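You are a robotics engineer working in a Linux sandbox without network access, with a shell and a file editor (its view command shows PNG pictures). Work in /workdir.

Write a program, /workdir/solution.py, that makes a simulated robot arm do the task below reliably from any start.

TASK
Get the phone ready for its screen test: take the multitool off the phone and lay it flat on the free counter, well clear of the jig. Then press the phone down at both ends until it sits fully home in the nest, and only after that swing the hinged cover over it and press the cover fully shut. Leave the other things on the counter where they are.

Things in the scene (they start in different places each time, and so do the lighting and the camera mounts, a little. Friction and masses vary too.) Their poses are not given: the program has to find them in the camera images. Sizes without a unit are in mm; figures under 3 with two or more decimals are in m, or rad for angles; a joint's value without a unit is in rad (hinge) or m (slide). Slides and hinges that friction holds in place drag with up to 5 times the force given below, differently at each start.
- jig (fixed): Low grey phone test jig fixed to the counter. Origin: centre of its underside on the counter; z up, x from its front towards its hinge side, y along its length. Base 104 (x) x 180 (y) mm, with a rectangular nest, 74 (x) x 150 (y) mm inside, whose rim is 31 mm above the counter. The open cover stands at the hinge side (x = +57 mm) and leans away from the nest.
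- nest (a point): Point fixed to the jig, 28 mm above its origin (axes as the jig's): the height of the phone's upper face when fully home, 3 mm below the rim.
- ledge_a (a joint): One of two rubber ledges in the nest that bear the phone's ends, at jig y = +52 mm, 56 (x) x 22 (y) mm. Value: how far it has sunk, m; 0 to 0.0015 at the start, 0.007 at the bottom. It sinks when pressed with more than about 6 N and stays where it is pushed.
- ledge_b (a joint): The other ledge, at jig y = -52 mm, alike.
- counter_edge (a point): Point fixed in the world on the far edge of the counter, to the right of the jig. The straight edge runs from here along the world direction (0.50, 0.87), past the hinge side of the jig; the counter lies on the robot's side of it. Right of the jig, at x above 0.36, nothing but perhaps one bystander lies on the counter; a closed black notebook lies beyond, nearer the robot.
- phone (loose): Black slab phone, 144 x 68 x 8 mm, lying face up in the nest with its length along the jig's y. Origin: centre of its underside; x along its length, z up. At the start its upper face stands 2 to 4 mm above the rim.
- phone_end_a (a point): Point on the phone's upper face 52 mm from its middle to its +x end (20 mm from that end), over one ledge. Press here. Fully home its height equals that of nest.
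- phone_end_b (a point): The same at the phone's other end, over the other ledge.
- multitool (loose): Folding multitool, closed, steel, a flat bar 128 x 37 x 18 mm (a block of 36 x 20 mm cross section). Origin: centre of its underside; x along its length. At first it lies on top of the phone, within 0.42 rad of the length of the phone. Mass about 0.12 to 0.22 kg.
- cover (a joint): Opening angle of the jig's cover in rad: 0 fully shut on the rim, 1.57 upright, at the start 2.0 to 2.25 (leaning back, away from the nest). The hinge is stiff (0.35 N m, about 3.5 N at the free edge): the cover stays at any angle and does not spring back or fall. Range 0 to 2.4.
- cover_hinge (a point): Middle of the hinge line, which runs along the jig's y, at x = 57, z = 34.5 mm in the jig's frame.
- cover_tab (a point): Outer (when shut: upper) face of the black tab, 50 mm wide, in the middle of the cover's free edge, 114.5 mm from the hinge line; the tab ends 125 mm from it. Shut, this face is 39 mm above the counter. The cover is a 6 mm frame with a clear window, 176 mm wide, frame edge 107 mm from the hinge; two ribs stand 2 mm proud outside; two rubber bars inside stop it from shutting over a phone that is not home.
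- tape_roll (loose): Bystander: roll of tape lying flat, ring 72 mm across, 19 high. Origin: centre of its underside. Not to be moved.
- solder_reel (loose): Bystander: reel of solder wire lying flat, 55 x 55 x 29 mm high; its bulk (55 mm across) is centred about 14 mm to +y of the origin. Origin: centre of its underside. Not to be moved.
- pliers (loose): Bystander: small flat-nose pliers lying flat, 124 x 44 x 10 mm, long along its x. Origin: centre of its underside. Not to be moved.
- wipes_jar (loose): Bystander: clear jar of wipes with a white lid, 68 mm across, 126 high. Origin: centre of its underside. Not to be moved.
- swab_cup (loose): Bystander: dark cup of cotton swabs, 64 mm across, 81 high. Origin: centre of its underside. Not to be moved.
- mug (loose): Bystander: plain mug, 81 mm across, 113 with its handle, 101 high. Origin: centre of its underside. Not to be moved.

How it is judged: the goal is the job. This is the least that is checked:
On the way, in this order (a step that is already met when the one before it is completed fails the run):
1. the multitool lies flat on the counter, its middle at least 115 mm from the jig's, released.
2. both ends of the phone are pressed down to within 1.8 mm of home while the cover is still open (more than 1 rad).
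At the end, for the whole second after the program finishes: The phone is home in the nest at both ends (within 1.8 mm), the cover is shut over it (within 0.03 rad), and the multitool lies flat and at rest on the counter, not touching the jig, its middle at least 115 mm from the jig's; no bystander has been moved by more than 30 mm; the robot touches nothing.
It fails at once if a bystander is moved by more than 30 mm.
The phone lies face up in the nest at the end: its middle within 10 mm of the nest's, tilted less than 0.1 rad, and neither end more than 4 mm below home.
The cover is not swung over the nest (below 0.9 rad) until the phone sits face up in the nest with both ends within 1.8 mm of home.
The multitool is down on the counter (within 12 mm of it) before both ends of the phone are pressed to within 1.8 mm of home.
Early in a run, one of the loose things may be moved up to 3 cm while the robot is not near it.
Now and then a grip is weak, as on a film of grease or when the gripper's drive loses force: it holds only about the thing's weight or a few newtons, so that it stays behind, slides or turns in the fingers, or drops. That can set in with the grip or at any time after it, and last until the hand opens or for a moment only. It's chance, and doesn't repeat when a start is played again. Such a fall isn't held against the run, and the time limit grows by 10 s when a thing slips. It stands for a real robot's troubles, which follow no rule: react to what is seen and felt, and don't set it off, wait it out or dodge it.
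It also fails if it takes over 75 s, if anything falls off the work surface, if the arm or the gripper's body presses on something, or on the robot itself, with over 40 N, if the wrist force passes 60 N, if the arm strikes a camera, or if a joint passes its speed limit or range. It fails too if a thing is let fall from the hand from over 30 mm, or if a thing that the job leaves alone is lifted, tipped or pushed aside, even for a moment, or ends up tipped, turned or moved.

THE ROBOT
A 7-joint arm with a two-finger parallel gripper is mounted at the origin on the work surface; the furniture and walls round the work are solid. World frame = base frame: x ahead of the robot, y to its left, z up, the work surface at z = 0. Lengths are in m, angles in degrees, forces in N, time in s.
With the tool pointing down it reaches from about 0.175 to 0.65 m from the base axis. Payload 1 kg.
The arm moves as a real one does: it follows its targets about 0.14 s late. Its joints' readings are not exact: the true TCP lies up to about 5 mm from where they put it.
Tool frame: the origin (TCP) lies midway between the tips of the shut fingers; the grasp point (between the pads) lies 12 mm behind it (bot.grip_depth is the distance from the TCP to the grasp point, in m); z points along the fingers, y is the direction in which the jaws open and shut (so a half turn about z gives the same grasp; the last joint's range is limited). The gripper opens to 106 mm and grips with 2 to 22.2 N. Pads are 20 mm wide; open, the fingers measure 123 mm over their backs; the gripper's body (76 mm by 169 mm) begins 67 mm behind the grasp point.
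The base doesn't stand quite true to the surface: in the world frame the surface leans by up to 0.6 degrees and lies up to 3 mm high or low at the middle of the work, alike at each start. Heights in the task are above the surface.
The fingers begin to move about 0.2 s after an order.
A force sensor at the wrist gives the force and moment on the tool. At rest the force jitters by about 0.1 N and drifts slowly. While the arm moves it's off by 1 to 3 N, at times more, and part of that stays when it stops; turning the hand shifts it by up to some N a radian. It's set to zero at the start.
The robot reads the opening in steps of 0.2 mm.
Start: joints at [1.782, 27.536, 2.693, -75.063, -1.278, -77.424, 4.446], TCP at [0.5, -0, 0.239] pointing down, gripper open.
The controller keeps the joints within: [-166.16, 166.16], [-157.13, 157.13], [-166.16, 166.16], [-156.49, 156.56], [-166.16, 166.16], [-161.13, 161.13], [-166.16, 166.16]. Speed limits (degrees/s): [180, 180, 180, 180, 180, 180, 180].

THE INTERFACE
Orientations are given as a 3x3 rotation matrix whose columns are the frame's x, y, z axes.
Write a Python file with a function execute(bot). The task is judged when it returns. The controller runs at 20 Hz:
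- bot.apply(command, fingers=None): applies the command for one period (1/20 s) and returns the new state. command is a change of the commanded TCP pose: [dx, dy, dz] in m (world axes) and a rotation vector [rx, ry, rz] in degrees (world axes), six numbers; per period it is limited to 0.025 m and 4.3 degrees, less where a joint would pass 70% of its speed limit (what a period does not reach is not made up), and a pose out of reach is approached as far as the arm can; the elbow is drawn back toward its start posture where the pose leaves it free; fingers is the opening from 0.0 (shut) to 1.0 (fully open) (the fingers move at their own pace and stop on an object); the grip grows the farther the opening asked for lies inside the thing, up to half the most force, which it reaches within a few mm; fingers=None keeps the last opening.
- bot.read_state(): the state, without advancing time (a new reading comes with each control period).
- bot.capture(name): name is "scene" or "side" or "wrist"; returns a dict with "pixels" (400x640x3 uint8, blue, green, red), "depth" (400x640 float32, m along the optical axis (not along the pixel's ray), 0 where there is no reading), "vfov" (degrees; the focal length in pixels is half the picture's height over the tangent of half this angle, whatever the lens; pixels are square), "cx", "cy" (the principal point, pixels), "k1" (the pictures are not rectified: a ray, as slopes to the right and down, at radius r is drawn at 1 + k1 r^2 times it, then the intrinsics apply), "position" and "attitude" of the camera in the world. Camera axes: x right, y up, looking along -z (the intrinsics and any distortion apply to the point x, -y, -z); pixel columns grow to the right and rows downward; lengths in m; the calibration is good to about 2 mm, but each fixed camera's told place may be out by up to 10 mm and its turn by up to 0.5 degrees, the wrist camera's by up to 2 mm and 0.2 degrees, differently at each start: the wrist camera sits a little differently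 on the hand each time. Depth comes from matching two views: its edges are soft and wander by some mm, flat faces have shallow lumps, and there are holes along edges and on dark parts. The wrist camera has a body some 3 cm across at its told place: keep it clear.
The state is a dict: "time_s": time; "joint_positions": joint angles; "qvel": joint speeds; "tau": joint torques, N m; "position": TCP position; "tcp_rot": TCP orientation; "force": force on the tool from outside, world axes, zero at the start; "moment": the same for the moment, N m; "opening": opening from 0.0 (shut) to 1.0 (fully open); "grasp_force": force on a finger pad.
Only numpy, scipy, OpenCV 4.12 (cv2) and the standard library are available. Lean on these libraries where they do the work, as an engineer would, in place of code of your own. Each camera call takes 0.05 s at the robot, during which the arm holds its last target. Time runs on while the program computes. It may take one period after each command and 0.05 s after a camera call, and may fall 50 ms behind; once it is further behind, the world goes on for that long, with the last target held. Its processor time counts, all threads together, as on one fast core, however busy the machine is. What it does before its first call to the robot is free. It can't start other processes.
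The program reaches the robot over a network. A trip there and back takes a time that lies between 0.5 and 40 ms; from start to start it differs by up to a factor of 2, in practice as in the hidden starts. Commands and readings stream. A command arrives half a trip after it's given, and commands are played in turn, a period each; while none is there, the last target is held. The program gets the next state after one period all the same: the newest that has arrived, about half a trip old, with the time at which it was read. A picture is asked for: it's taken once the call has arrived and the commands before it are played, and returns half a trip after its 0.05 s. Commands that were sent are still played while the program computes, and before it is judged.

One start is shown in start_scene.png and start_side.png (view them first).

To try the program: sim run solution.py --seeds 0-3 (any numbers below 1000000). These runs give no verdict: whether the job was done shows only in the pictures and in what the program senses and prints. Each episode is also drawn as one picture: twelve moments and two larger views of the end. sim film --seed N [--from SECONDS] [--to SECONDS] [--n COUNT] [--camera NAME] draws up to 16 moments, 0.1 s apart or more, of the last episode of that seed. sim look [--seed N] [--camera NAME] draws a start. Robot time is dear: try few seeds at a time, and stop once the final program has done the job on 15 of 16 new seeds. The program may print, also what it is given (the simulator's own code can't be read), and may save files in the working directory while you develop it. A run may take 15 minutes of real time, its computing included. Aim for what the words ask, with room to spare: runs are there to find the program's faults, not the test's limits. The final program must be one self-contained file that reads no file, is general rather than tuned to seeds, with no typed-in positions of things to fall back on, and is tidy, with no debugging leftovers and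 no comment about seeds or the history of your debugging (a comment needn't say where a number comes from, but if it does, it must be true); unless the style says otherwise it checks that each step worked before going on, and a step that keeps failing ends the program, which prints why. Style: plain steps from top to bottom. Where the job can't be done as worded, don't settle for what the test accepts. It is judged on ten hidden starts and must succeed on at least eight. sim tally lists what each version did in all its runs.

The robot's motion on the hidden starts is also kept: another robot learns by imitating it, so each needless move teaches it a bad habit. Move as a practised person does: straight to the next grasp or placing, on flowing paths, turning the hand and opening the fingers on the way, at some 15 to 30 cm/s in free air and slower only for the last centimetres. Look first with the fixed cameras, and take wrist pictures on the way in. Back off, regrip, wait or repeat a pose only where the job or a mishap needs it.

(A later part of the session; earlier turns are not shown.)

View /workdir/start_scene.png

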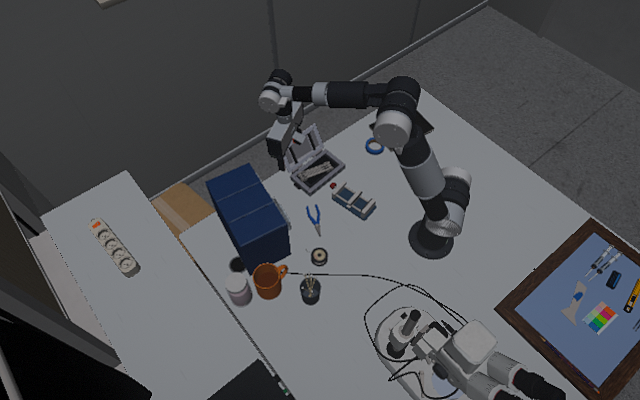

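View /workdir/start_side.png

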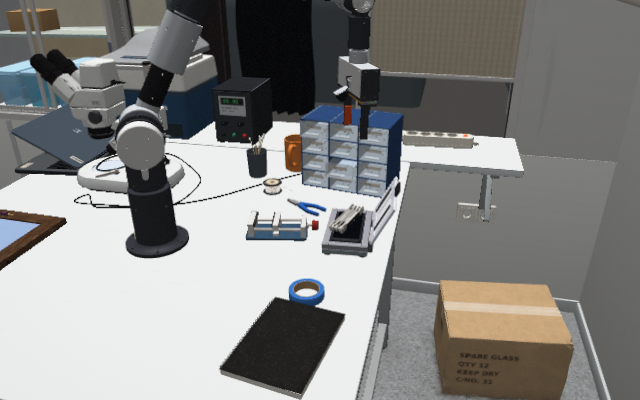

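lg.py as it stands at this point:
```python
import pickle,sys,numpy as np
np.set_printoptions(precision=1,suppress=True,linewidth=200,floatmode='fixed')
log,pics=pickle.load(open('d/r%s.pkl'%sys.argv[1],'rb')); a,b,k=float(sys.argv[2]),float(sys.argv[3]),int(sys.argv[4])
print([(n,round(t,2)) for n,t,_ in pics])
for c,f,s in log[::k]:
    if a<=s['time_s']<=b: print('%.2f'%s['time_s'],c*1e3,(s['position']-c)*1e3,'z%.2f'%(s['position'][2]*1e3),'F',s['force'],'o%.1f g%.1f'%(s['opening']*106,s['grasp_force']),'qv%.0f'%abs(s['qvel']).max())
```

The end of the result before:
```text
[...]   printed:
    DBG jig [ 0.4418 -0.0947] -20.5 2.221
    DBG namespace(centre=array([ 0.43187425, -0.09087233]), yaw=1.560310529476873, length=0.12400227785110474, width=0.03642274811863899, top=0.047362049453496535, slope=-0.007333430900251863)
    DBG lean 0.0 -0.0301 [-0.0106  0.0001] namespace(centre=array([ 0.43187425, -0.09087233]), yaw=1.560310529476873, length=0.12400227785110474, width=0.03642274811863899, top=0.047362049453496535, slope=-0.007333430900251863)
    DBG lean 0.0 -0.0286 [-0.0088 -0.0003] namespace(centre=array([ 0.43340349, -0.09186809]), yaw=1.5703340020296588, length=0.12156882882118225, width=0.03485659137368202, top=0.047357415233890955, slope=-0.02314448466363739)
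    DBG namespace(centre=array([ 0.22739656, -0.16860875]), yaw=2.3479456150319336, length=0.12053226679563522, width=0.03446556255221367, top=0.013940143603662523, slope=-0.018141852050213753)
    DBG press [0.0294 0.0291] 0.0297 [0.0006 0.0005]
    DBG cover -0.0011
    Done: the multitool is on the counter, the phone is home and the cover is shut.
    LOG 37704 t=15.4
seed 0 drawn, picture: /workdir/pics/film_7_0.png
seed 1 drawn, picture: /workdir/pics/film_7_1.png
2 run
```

View /workdir/pics/film_7_1.png

```bash
cd /workdir; python3 lg.py 37704 0 20 2; sim film --seed 1 --from 10.5 --to 15.3 --n 16 --camera side
```

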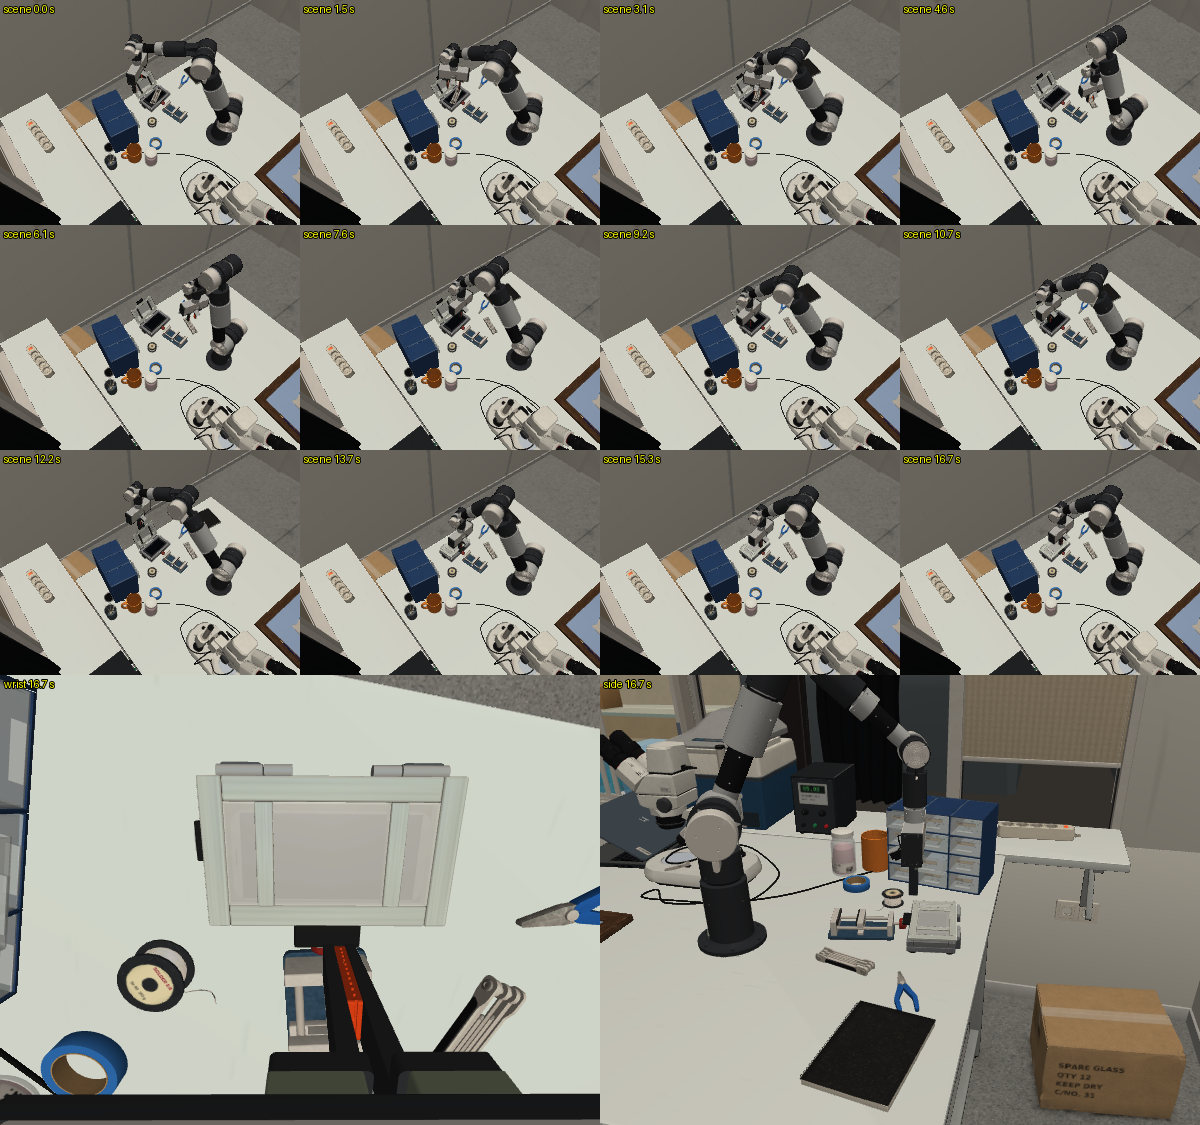

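```text
[('scene', 0.06), ('wrist', 0.12), ('wrist', 1.6), ('side', 2.37), ('wrist', 5.78), ('wrist', 10.75)]
0.23 [499.7   0.9 237.9] [0.3 0.6 0.5] z238.34 F [ 0.1  0.0 -0.1] o106.0 g0.0 qv0
0.33 [497.7  -1.8 234.4] [2.5 3.1 4.0] z238.34 F [-0.2  0.2  0.1] o106.0 g0.0 qv7
0.43 [493.7  -7.3 227.4] [6.3 6.1 9.6] z237.03 F [0.0 0.6 0.3] o102.6 g0.0 qv23
0.53 [488.1 -14.8 217.9] [ 8.7  9.3 13.6] z231.42 F [-0.8  1.4  0.8] o78.2 g0.0 qv43
0.63 [482.5 -22.4 208.1] [ 9.5 10.4 15.4] z223.49 F [-0.4  0.8 -0.7] o64.0 g0.0 qv54
0.73 [476.9 -30.0 198.4] [ 9.7 10.5 16.5] z214.88 F [-0.8  0.7 -1.3] o62.3 g0.0 qv57
0.83 [471.2 -37.6 188.7] [ 9.8 10.6 16.7] z205.36 F [-0.8  0.2  0.3] o62.0 g0.0 qv58
0.93 [465.6 -45.2 179.0] [ 9.9 10.7 16.7] z195.64 F [-1.4  0.4 -0.4] o62.0 g0.0 qv58
1.03 [460.0 -52.9 169.2] [10.1 10.7 16.7] z185.95 F [-1.1 -0.6  1.2] o62.0 g0.0 qv57
1.13 [454.4 -60.5 159.5] [10.2 10.8 16.7] z176.21 F [-1.4  0.5 -0.1] o62.0 g0.0 qv57
1.23 [448.7 -68.1 149.8] [10.4 10.8 16.7] z166.48 F [-1.3  0.7 -0.0] o62.0 g0.0 qv56
1.33 [443.1 -75.7 140.1] [10.5 10.8 16.7] z156.74 F [-0.3  0.1  0.8] o62.0 g0.0 qv55
1.43 [437.5 -83.3 130.4] [10.7 10.9 16.6] z146.99 F [ 0.6  1.5 -1.1] o62.0 g0.0 qv55
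1.53 [431.9 -90.9 120.7] [10.9 11.4 16.5] z137.25 F [-1.6  1.2  0.4] o62.0 g0.0 qv54
1.70 [428.8 -95.7 107.7] [ 5.7  5.7 15.9] z123.64 F [-2.2 -0.0 -0.2] o62.0 g0.0 qv13
1.80 [431.2 -93.9  92.8] [ 2.4 -0.5 23.1] z115.89 F [-2.0  1.1  1.5] o62.0 g0.0 qv18
1.90 [433.1 -92.2  77.7] [-1.0 -4.3 23.8] z101.47 F [-1.2  0.1  0.7] o62.0 g0.0 qv21
2.00 [433.4 -91.9  62.3] [ 1.5 -1.7 24.3] z86.60 F [-1.1  0.9  0.1] o62.0 g0.0 qv22
2.10 [433.4 -91.9  48.3] [ 2.2 -1.3 23.0] z71.25 F [-1.3  0.8  0.1] o62.0 g0.0 qv23
2.20 [433.4 -91.9  40.9] [ 2.2 -0.9 15.5] z56.40 F [-0.7  0.9 -1.1] o62.0 g0.0 qv19
2.30 [433.4 -91.9  40.0] [ 1.5 -0.7  5.8] z45.80 F [-0.8  1.1 -0.4] o62.0 g0.0 qv10
2.47 [433.4 -91.9  40.0] [ 1.2 -1.3  1.5] z41.42 F [-1.4  0.6 -0.0] o62.0 g0.0 qv2
2.57 [433.4 -91.9  40.0] [ 0.8 -1.3  0.7] z40.64 F [-1.6  1.0 -0.4] o43.4 g0.0 qv3
2.67 [433.4 -91.9  40.0] [ 0.4 -1.3  0.4] z40.37 F [-1.9  1.2  2.2] o35.4 g11.1 qv3
2.77 [433.2 -91.9  43.7] [ 0.6 -1.2 -3.4] z40.38 F [-1.7  1.1  1.6] o35.4 g11.1 qv3
2.87 [431.1 -92.7  54.8] [  1.4  -0.0 -13.9] z40.93 F [-1.2  1.2 -2.9] o35.4 g11.1 qv8
2.97 [422.6 -95.9  67.3] [  7.8   3.1 -18.6] z48.74 F [-1.8  0.9 -2.6] o35.4 g11.1 qv17
3.07 [ 406.5 -101.8   74.1] [ 20.7   6.1 -11.7] z62.39 F [-1.1  0.6 -1.4] o35.4 g11.1 qv23
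3.17 [ 383.2 -110.5   75.0] [31.8 10.0 -3.4] z71.58 F [-0.6  0.8 -1.3] o35.4 g11.1 qv38
3.27 [ 358.6 -119.6   75.0] [36.4 11.3  0.5] z75.46 F [-0.7  0.9 -2.2] o35.4 g11.1 qv51
3.37 [ 334.0 -128.7   75.0] [36.6 11.2  1.3] z76.32 F [-2.0  0.4 -2.5] o35.4 g11.1 qv57
3.47 [ 309.4 -137.8   75.0] [36.9 11.1  1.7] z76.72 F [-0.9  0.5 -1.8] o35.4 g11.1 qv61
3.57 [ 284.8 -147.0   75.0] [37.0 10.9  2.0] z76.96 F [-2.0  0.0 -3.3] o35.4 g11.1 qv64
3.67 [ 263.1 -155.0   74.9] [34.2  9.6  2.3] z77.14 F [-1.6  0.6 -2.7] o35.4 g11.1 qv66
3.77 [ 246.9 -161.0   71.5] [27.1  7.0  5.7] z77.17 F [-1.4  0.9 -2.5] o35.4 g11.1 qv60
3.87 [ 235.3 -165.3   62.4] [20.8  4.3 13.0] z75.34 F [-1.7  0.2 -2.2] o35.4 g11.1 qv51
3.97 [ 228.8 -167.7   45.4] [14.0  1.3 23.5] z68.92 F [-1.7  0.3 -2.9] o35.4 g11.1 qv46
4.07 [ 228.0 -168.0   25.8] [ 6.8 -2.2 30.2] z55.99 F [-0.9  0.9 -1.2] o35.4 g11.1 qv42
4.17 [ 228.0 -168.0   13.3] [ 3.1 -3.2 24.4] z37.73 F [-1.4  0.2 -2.3] o35.4 g11.1 qv39
4.27 [ 228.0 -168.0    8.4] [ 2.2 -3.3 14.2] z22.52 F [-0.3 -0.0 -2.3] o35.4 g11.1 qv26
4.37 [ 228.0 -168.0    7.2] [ 1.9 -3.2  6.8] z13.94 F [-0.7 -0.0 -1.8] o35.4 g11.1 qv12
4.47 [ 228.0 -168.0    6.0] [ 1.9 -2.9  4.4] z10.35 F [-0.7  0.1 -2.3] o35.4 g11.1 qv5
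4.57 [ 228.0 -168.0    4.8] [ 1.4 -2.4  3.4] z8.15 F [-0.5  0.2 -2.1] o35.4 g11.1 qv4
4.67 [ 228.0 -168.0    3.6] [ 1.2 -1.8  2.7] z6.29 F [-0.7 -0.1 -2.0] o35.4 g11.1 qv3
4.77 [ 228.0 -168.0    2.4] [ 0.8 -1.6  2.4] z4.75 F [-0.7  0.6 -1.8] o35.4 g11.1 qv3
4.87 [ 228.0 -168.0    4.2] [ 0.7 -1.6 -0.0] z4.15 F [-0.4  1.7  8.3] o35.4 g11.1 qv4
4.97 [ 228.0 -168.0    4.2] [ 0.8 -1.6 -0.1] z4.08 F [-0.3  1.1  8.0] o35.4 g11.1 qv2
5.07 [ 228.0 -168.0    4.2] [ 0.7 -1.6 -0.1] z4.10 F [ 0.3 -0.3  2.0] o35.4 g11.1 qv2
5.17 [ 228.0 -168.0    4.2] [-1.5 -0.4 -0.2] z3.98 F [-1.2  0.8  0.3] o49.6 g0.0 qv2
5.27 [ 228.0 -168.0    4.2] [-0.3 -1.1  0.2] z4.34 F [-0.4  0.7  0.3] o60.6 g0.0 qv2
5.37 [ 228.0 -168.0    5.0] [-0.3 -1.1 -0.5] z4.51 F [-0.6  0.6  0.6] o61.8 g0.0 qv2
5.47 [ 228.0 -168.0   11.8] [-0.4 -1.0 -7.0] z4.79 F [-0.7  0.4  0.2] o62.0 g0.0 qv5
5.57 [ 228.0 -168.0   25.4] [ -1.4  -0.4 -16.8] z8.63 F [ 0.2  0.7 -0.0] o62.0 g0.0 qv16
5.67 [ 228.0 -168.0   45.2] [ -1.1  -0.6 -25.9] z19.36 F [-0.6 -0.4 -0.7] o62.0 g0.0 qv30
5.83 [ 228.0 -168.0   62.6] [  0.5  -1.4 -15.1] z47.51 F [-0.5  0.3  1.5] o62.0 g0.0 qv22
5.93 [ 228.0 -168.0   73.5] [ -1.0  -0.3 -16.7] z56.79 F [-1.0  0.6 -1.1] o62.0 g0.0 qv28
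6.03 [ 234.7 -167.2   76.3] [-6.8 -1.8 -7.7] z68.64 F [-0.5 -0.8  1.3] o58.5 g0.0 qv19
6.13 [ 250.4 -165.2   76.7] [-19.6  -3.3  -2.0] z74.72 F [-1.3  0.7  0.1] o34.2 g0.0 qv11
6.23 [ 273.6 -162.3   76.7] [-30.5  -5.2   0.2] z76.92 F [-1.6  1.1  0.3] o7.3 g0.0 qv20
6.33 [ 299.7 -159.0   76.7] [-37.0  -6.2   0.5] z77.15 F [-1.7  0.2 -0.8] o0.9 g0.0 qv28
6.43 [ 325.7 -155.7   76.7] [-38.4  -6.5   0.4] z77.05 F [0.2 1.1 0.4] o0.5 g0.0 qv33
6.53 [ 351.8 -152.4   76.7] [-38.9  -6.3   0.1] z76.78 F [-0.5  0.6 -0.2] o0.5 g0.0 qv36
6.63 [ 377.8 -149.1   76.7] [-39.1  -6.2  -0.2] z76.46 F [-0.1 -0.1  0.2] o0.5 g0.0 qv38
6.73 [ 401.3 -146.2   76.6] [-36.7  -5.7  -0.5] z76.10 F [-0.9 -1.3  0.9] o0.5 g0.0 qv39
6.83 [ 416.9 -144.2   71.5] [-27.5  -4.3   4.1] z75.56 F [-0.4  0.7 -1.6] o0.5 g0.0 qv35
6.93 [ 423.3 -143.4   58.4] [-14.2  -2.7  14.1] z72.57 F [-0.5  0.5  0.6] o0.5 g0.0 qv22
7.03 [ 423.6 -143.4   45.1] [-4.2 -1.2 17.9] z63.03 F [0.6 0.2 0.2] o0.5 g0.0 qv19
7.13 [ 423.6 -143.4   39.4] [-1.8 -0.3 10.2] z49.61 F [-1.0  1.0  0.3] o0.5 g0.0 qv16
7.23 [ 423.6 -143.4   37.4] [-0.4 -0.4  4.4] z41.80 F [-0.1 -0.2 -0.6] o0.5 g0.0 qv7
7.33 [ 423.6 -143.4   35.4] [ 0.2 -0.7  3.3] z38.69 F [-0.6  0.1  0.2] o0.5 g0.0 qv5
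7.43 [ 423.6 -143.4   33.4] [ 0.7 -1.2  3.4] z36.86 F [-0.2  0.2  0.5] o0.5 g0.0 qv3
7.53 [ 423.6 -143.4   31.4] [ 0.2 -1.7  3.5] z34.90 F [-1.0  0.8  7.5] o0.5 g5.1 qv3
7.63 [ 423.6 -143.4   29.4] [ 0.4 -1.7  5.5] z34.87 F [-2.7  2.2 11.1] o0.5 g5.4 qv2
7.73 [ 423.6 -143.4   27.4] [ 0.4 -1.8  6.4] z33.85 F [-3.4  2.3 13.7] o0.5 g6.5 qv2
7.83 [ 423.6 -143.4   25.4] [ 0.4 -2.0  6.7] z32.09 F [-3.7  2.2 14.0] o0.5 g6.7 qv3
7.93 [ 423.6 -143.4   23.9] [ 0.3 -2.1  6.2] z30.14 F [-3.3  1.7 14.0] o0.5 g6.8 qv3
8.03 [ 423.6 -143.4   23.0] [ 0.3 -2.2  6.5] z29.51 F [-4.1  2.3 19.2] o0.5 g9.3 qv1
8.13 [ 423.6 -143.4   22.5] [ 0.3 -2.2  6.9] z29.43 F [-5.0  3.4 23.8] o0.5 g11.6 qv1
8.23 [ 423.6 -143.4   26.5] [ 0.3 -2.2  2.9] z29.41 F [-5.1  3.7 25.2] o0.5 g12.4 qv1
8.33 [ 424.0 -142.2   38.2] [-0.1 -3.4 -8.7] z29.53 F [-3.0  1.8 16.8] o0.5 g8.2 qv1
8.43 [ 427.2 -133.8   50.1] [ -5.4 -10.2 -18.7] z31.47 F [ 0.1  0.2 -1.6] o0.5 g0.0 qv19
8.53 [ 433.3 -117.3   53.4] [ -8.9 -22.0  -9.6] z43.78 F [-1.0 -0.5  0.4] o0.5 g0.0 qv13
8.63 [442.2 -93.6  53.4] [-11.1 -33.0  -1.7] z51.67 F [-0.8 -0.1  0.8] o0.5 g0.0 qv23
8.73 [451.0 -70.0  53.4] [-13.0 -35.7  -0.3] z53.07 F [ 0.3 -0.4 -0.8] o0.5 g0.0 qv31
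8.83 [457.2 -53.4  51.8] [ -9.5 -28.7   2.5] z54.37 F [ 0.4 -0.2  0.4] o0.5 g0.0 qv29
8.93 [460.0 -46.1  45.9] [ -5.2 -15.9   7.5] z53.37 F [-0.8  0.9 -0.9] o0.5 g0.0 qv20
9.03 [460.0 -46.0  40.0] [-0.8 -3.9  9.5] z49.44 F [0.3 0.5 0.0] o0.5 g0.0 qv9
9.13 [460.0 -46.0  38.0] [-0.7 -1.5  4.7] z42.63 F [-0.8  0.1 -0.0] o0.5 g0.0 qv7
9.23 [460.0 -46.0  36.0] [ 0.7 -1.5  3.7] z39.69 F [0.2 0.5 0.5] o0.5 g0.0 qv3
9.33 [460.0 -46.0  34.0] [ 0.9 -1.9  3.7] z37.63 F [-0.2  0.4  0.4] o0.5 g0.0 qv3
9.43 [460.0 -46.0  32.0] [ 0.7 -1.8  3.9] z35.83 F [-0.8  0.6  2.7] o0.5 g1.3 qv1
9.53 [460.0 -46.0  30.0] [ 0.8 -1.5  5.0] z35.00 F [-2.8  1.0  9.7] o0.5 g4.8 qv4
9.63 [460.0 -46.0  28.0] [ 0.8 -1.4  6.2] z34.19 F [-3.1  1.7 11.0] o0.5 g5.4 qv3
9.73 [460.0 -46.0  26.0] [ 0.8 -1.4  6.0] z31.96 F [-2.8  1.7 11.0] o0.5 g5.2 qv3
9.83 [460.0 -46.0  25.0] [ 0.9 -1.4  5.1] z30.05 F [-3.0  1.4 10.9] o0.5 g5.3 qv3
9.93 [460.0 -46.0  24.1] [ 0.9 -1.4  5.1] z29.18 F [-3.6  2.2 13.0] o0.5 g6.4 qv1
10.03 [460.0 -46.0  23.3] [ 0.9 -1.4  5.8] z29.15 F [-4.9  2.4 17.2] o0.5 g8.6 qv1
10.13 [460.0 -46.0  22.8] [ 0.9 -1.4  6.3] z29.13 F [-5.9  2.7 20.2] o0.5 g10.1 qv0
10.23 [460.0 -46.0  26.2] [ 0.9 -1.4  3.0] z29.12 F [-6.1  2.8 21.6] o0.5 g10.7 qv0
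10.33 [460.1 -46.0  36.1] [ 0.8 -1.3 -7.0] z29.16 F [-3.9  2.0 15.2] o0.5 g7.7 qv1
10.43 [460.6 -47.0  52.7] [ -1.9  -0.1 -22.4] z30.23 F [ 0.2  0.4 -0.4] o0.5 g0.0 qv17
10.53 [462.6 -50.8  74.6] [ -5.1   3.5 -31.5] z43.09 F [-0.3 -0.1 -1.2] o0.5 g0.0 qv23
10.63 [467.0 -58.8  93.6] [ -7.1   9.9 -30.8] z62.78 F [-0.3  0.5 -1.0] o0.5 g0.0 qv32
10.80 [473.1 -68.7 110.5] [ -5.6   6.6 -16.2] z94.33 F [-0.4  0.3  0.8] o0.5 g0.0 qv17
10.90 [486.9 -82.9 125.4] [-18.5  17.2 -22.3] z103.14 F [-1.2  1.4 -0.4] o0.5 g0.0 qv29
11.00 [505.2 -98.5 135.9] [-25.9  21.9 -18.2] z117.67 F [-0.8 -0.5  0.4] o0.5 g0.0 qv44
11.10 [ 523.6 -114.2  146.1] [-27.4  22.0 -15.5] z130.62 F [-0.8  0.0  0.5] o0.5 g0.0 qv51
11.20 [ 543.1 -129.2  155.1] [-29.6  22.3 -15.1] z139.99 F [-0.8  0.4  0.4] o0.5 g0.0 qv57
11.30 [ 564.9 -140.6  158.9] [-32.2  17.8  -9.2] z149.74 F [-1.0  1.0  0.5] o0.5 g0.0 qv64
11.40 [ 581.5 -146.9  157.1] [-27.6  10.5  -1.5] z155.58 F [ 0.4 -0.6 -0.4] o0.5 g0.0 qv63
11.50 [ 588.8 -149.6  148.2] [-16.5   4.9   6.9] z155.18 F [ 0.2 -0.3  0.2] o0.5 g0.0 qv44
11.60 [ 589.2 -149.8  134.1] [-5.9  0.7 14.6] z148.67 F [-0.2  0.2  0.3] o0.5 g0.0 qv16
11.70 [ 589.2 -149.8  120.6] [-2.5 -0.5 16.8] z137.33 F [-0.9  0.0 -0.7] o0.5 g0.0 qv17
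11.80 [ 586.4 -148.7  114.4] [ 2.2 -1.5 11.6] z126.04 F [-0.2  0.3  0.1] o0.5 g0.0 qv16
11.90 [ 576.0 -144.8  116.9] [10.9 -4.7 -1.0] z115.89 F [0.3 0.5 0.3] o0.5 g0.0 qv19
12.00 [ 564.9 -140.7  125.9] [ 13.4  -7.0 -13.0] z112.96 F [ 0.7 -1.0 -1.6] o0.5 g0.0 qv27
12.10 [ 553.1 -136.3  133.8] [ 22.5 -10.0 -14.3] z119.51 F [ 9.6 -2.8 -8.3] o0.5 g4.0 qv24
12.20 [ 540.5 -131.6  140.3] [ 22.4  -9.9 -11.5] z128.84 F [ 5.1 -1.6 -4.9] o0.5 g3.0 qv28
12.30 [ 527.4 -126.7  145.2] [ 23.8 -10.4  -9.8] z135.37 F [ 6.9 -2.4 -5.7] o0.5 g3.3 qv29
12.40 [ 513.8 -121.6  148.5] [ 24.9 -10.7  -6.7] z141.78 F [ 6.5 -3.0 -5.1] o0.5 g3.4 qv29
12.50 [ 499.9 -116.4  149.2] [ 26.1 -11.1  -3.0] z146.25 F [ 6.1 -2.3 -5.2] o0.5 g3.6 qv31
12.60 [ 486.1 -111.2  147.4] [ 26.8 -11.2   1.2] z148.62 F [ 6.9 -2.4 -6.0] o0.5 g3.8 qv32
12.70 [ 472.6 -106.2  143.8] [ 28.1 -11.7   5.3] z149.01 F [ 7.8 -3.3 -5.0] o0.5 g4.3 qv32
12.80 [ 459.6 -101.3  138.2] [ 29.5 -12.1   9.9] z148.10 F [ 9.0 -3.5 -3.7] o0.5 g4.4 qv31
12.90 [447.5 -96.8 131.0] [ 29.7 -12.1  14.6] z145.57 F [ 9.7 -2.6  0.6] o0.5 g4.4 qv31
13.00 [436.3 -92.6 122.1] [ 29.3 -11.8  19.4] z141.49 F [ 6.9 -3.4  6.9] o0.5 g4.5 qv30
13.10 [426.3 -88.9 111.7] [ 26.7 -10.8  23.3] z134.97 F [ 3.5 -0.3 11.7] o0.5 g4.6 qv30
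13.20 [417.7 -85.7 100.0] [22.7 -9.3 24.9] z124.97 F [ 1.5  0.1 13.3] o0.5 g4.6 qv29
13.30 [410.5 -83.0  87.3] [18.0 -7.4 25.6] z112.90 F [ 0.1  1.7 12.5] o0.5 g4.4 qv27
13.40 [405.0 -80.9  73.6] [13.9 -5.8 26.8] z100.43 F [-1.6  1.0 12.5] o0.5 g4.5 qv25
13.50 [401.2 -79.5  59.4] [ 9.7 -4.1 26.8] z86.19 F [-3.1  2.2 11.4] o0.5 g4.4 qv26
13.60 [399.6 -78.9  49.7] [ 5.5 -2.4 21.7] z71.43 F [-3.0  1.7  9.8] o0.5 g4.3 qv25
13.70 [399.3 -78.8  46.9] [ 2.5 -1.1 12.0] z58.94 F [-2.5  2.1  7.0] o0.5 g3.9 qv16
13.80 [399.3 -78.8  45.1] [ 1.5 -0.7  7.9] z52.98 F [-1.9  2.1  8.0] o0.5 g4.1 qv6
13.90 [399.3 -78.8  43.3] [ 1.1 -0.5  7.0] z50.38 F [-2.7  2.9  8.6] o0.5 g4.2 qv4
14.00 [399.3 -78.8  41.6] [ 0.9 -0.4  6.8] z48.37 F [-2.8  2.6  8.8] o0.5 g4.2 qv3
14.10 [399.3 -78.8  39.9] [ 0.7 -0.4  6.6] z46.53 F [-3.3  3.0  9.0] o0.5 g4.2 qv2
14.20 [399.3 -78.8  38.2] [ 0.6 -0.3  6.5] z44.73 F [-2.7  3.0  9.1] o0.5 g4.2 qv3
14.30 [399.3 -78.8  36.5] [ 0.5 -0.2  6.4] z42.97 F [-3.3  2.8  8.8] o0.5 g4.3 qv3
14.40 [399.3 -78.8  34.8] [ 0.4 -0.2  6.4] z41.23 F [-3.6  2.9  9.0] o0.5 g4.3 qv3
14.50 [399.3 -78.8  33.1] [ 0.3 -0.2  6.5] z39.64 F [-4.2  3.5  9.2] o0.5 g4.8 qv2
14.60 [399.3 -78.8  31.6] [ 0.3 -0.2  7.7] z39.26 F [-5.5  4.3 16.9] o0.5 g8.5 qv1
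14.70 [399.3 -78.8  30.6] [ 0.3 -0.2  8.6] z39.19 F [-7.0  5.5 24.8] o0.5 g12.4 qv1
14.80 [399.3 -78.8  30.1] [ 0.3 -0.2  9.1] z39.15 F [-8.6  6.3 29.4] o0.5 g14.8 qv1
14.90 [399.3 -78.8  34.0] [ 0.3 -0.2  5.2] z39.14 F [-9.0  6.6 31.4] o0.5 g15.7 qv1
15.00 [399.3 -78.8  45.6] [ 0.3 -0.1 -6.4] z39.22 F [-5.9  4.7 21.3] o0.5 g10.7 qv1
15.10 [399.3 -78.8  65.1] [ -0.3  -0.5 -23.8] z41.26 F [-0.3 -0.8 -1.2] o0.5 g0.0 qv19
15.20 [399.3 -78.8  84.5] [ -0.6  -1.2 -27.4] z57.11 F [-0.3 -0.5 -1.5] o0.5 g0.0 qv28
15.30 [399.3 -78.8  96.2] [  0.3  -1.3 -19.7] z76.52 F [-0.8  0.8 -0.4] o0.5 g0.0 qv28
15.40 [399.3 -78.8 100.1] [ 0.9 -1.5 -8.5] z91.54 F [0.3 0.2 0.8] o0.5 g0.0 qv18
picture: /workdir/pics/part_0_1.png
```

View /workdir/pics/part_0_1.png

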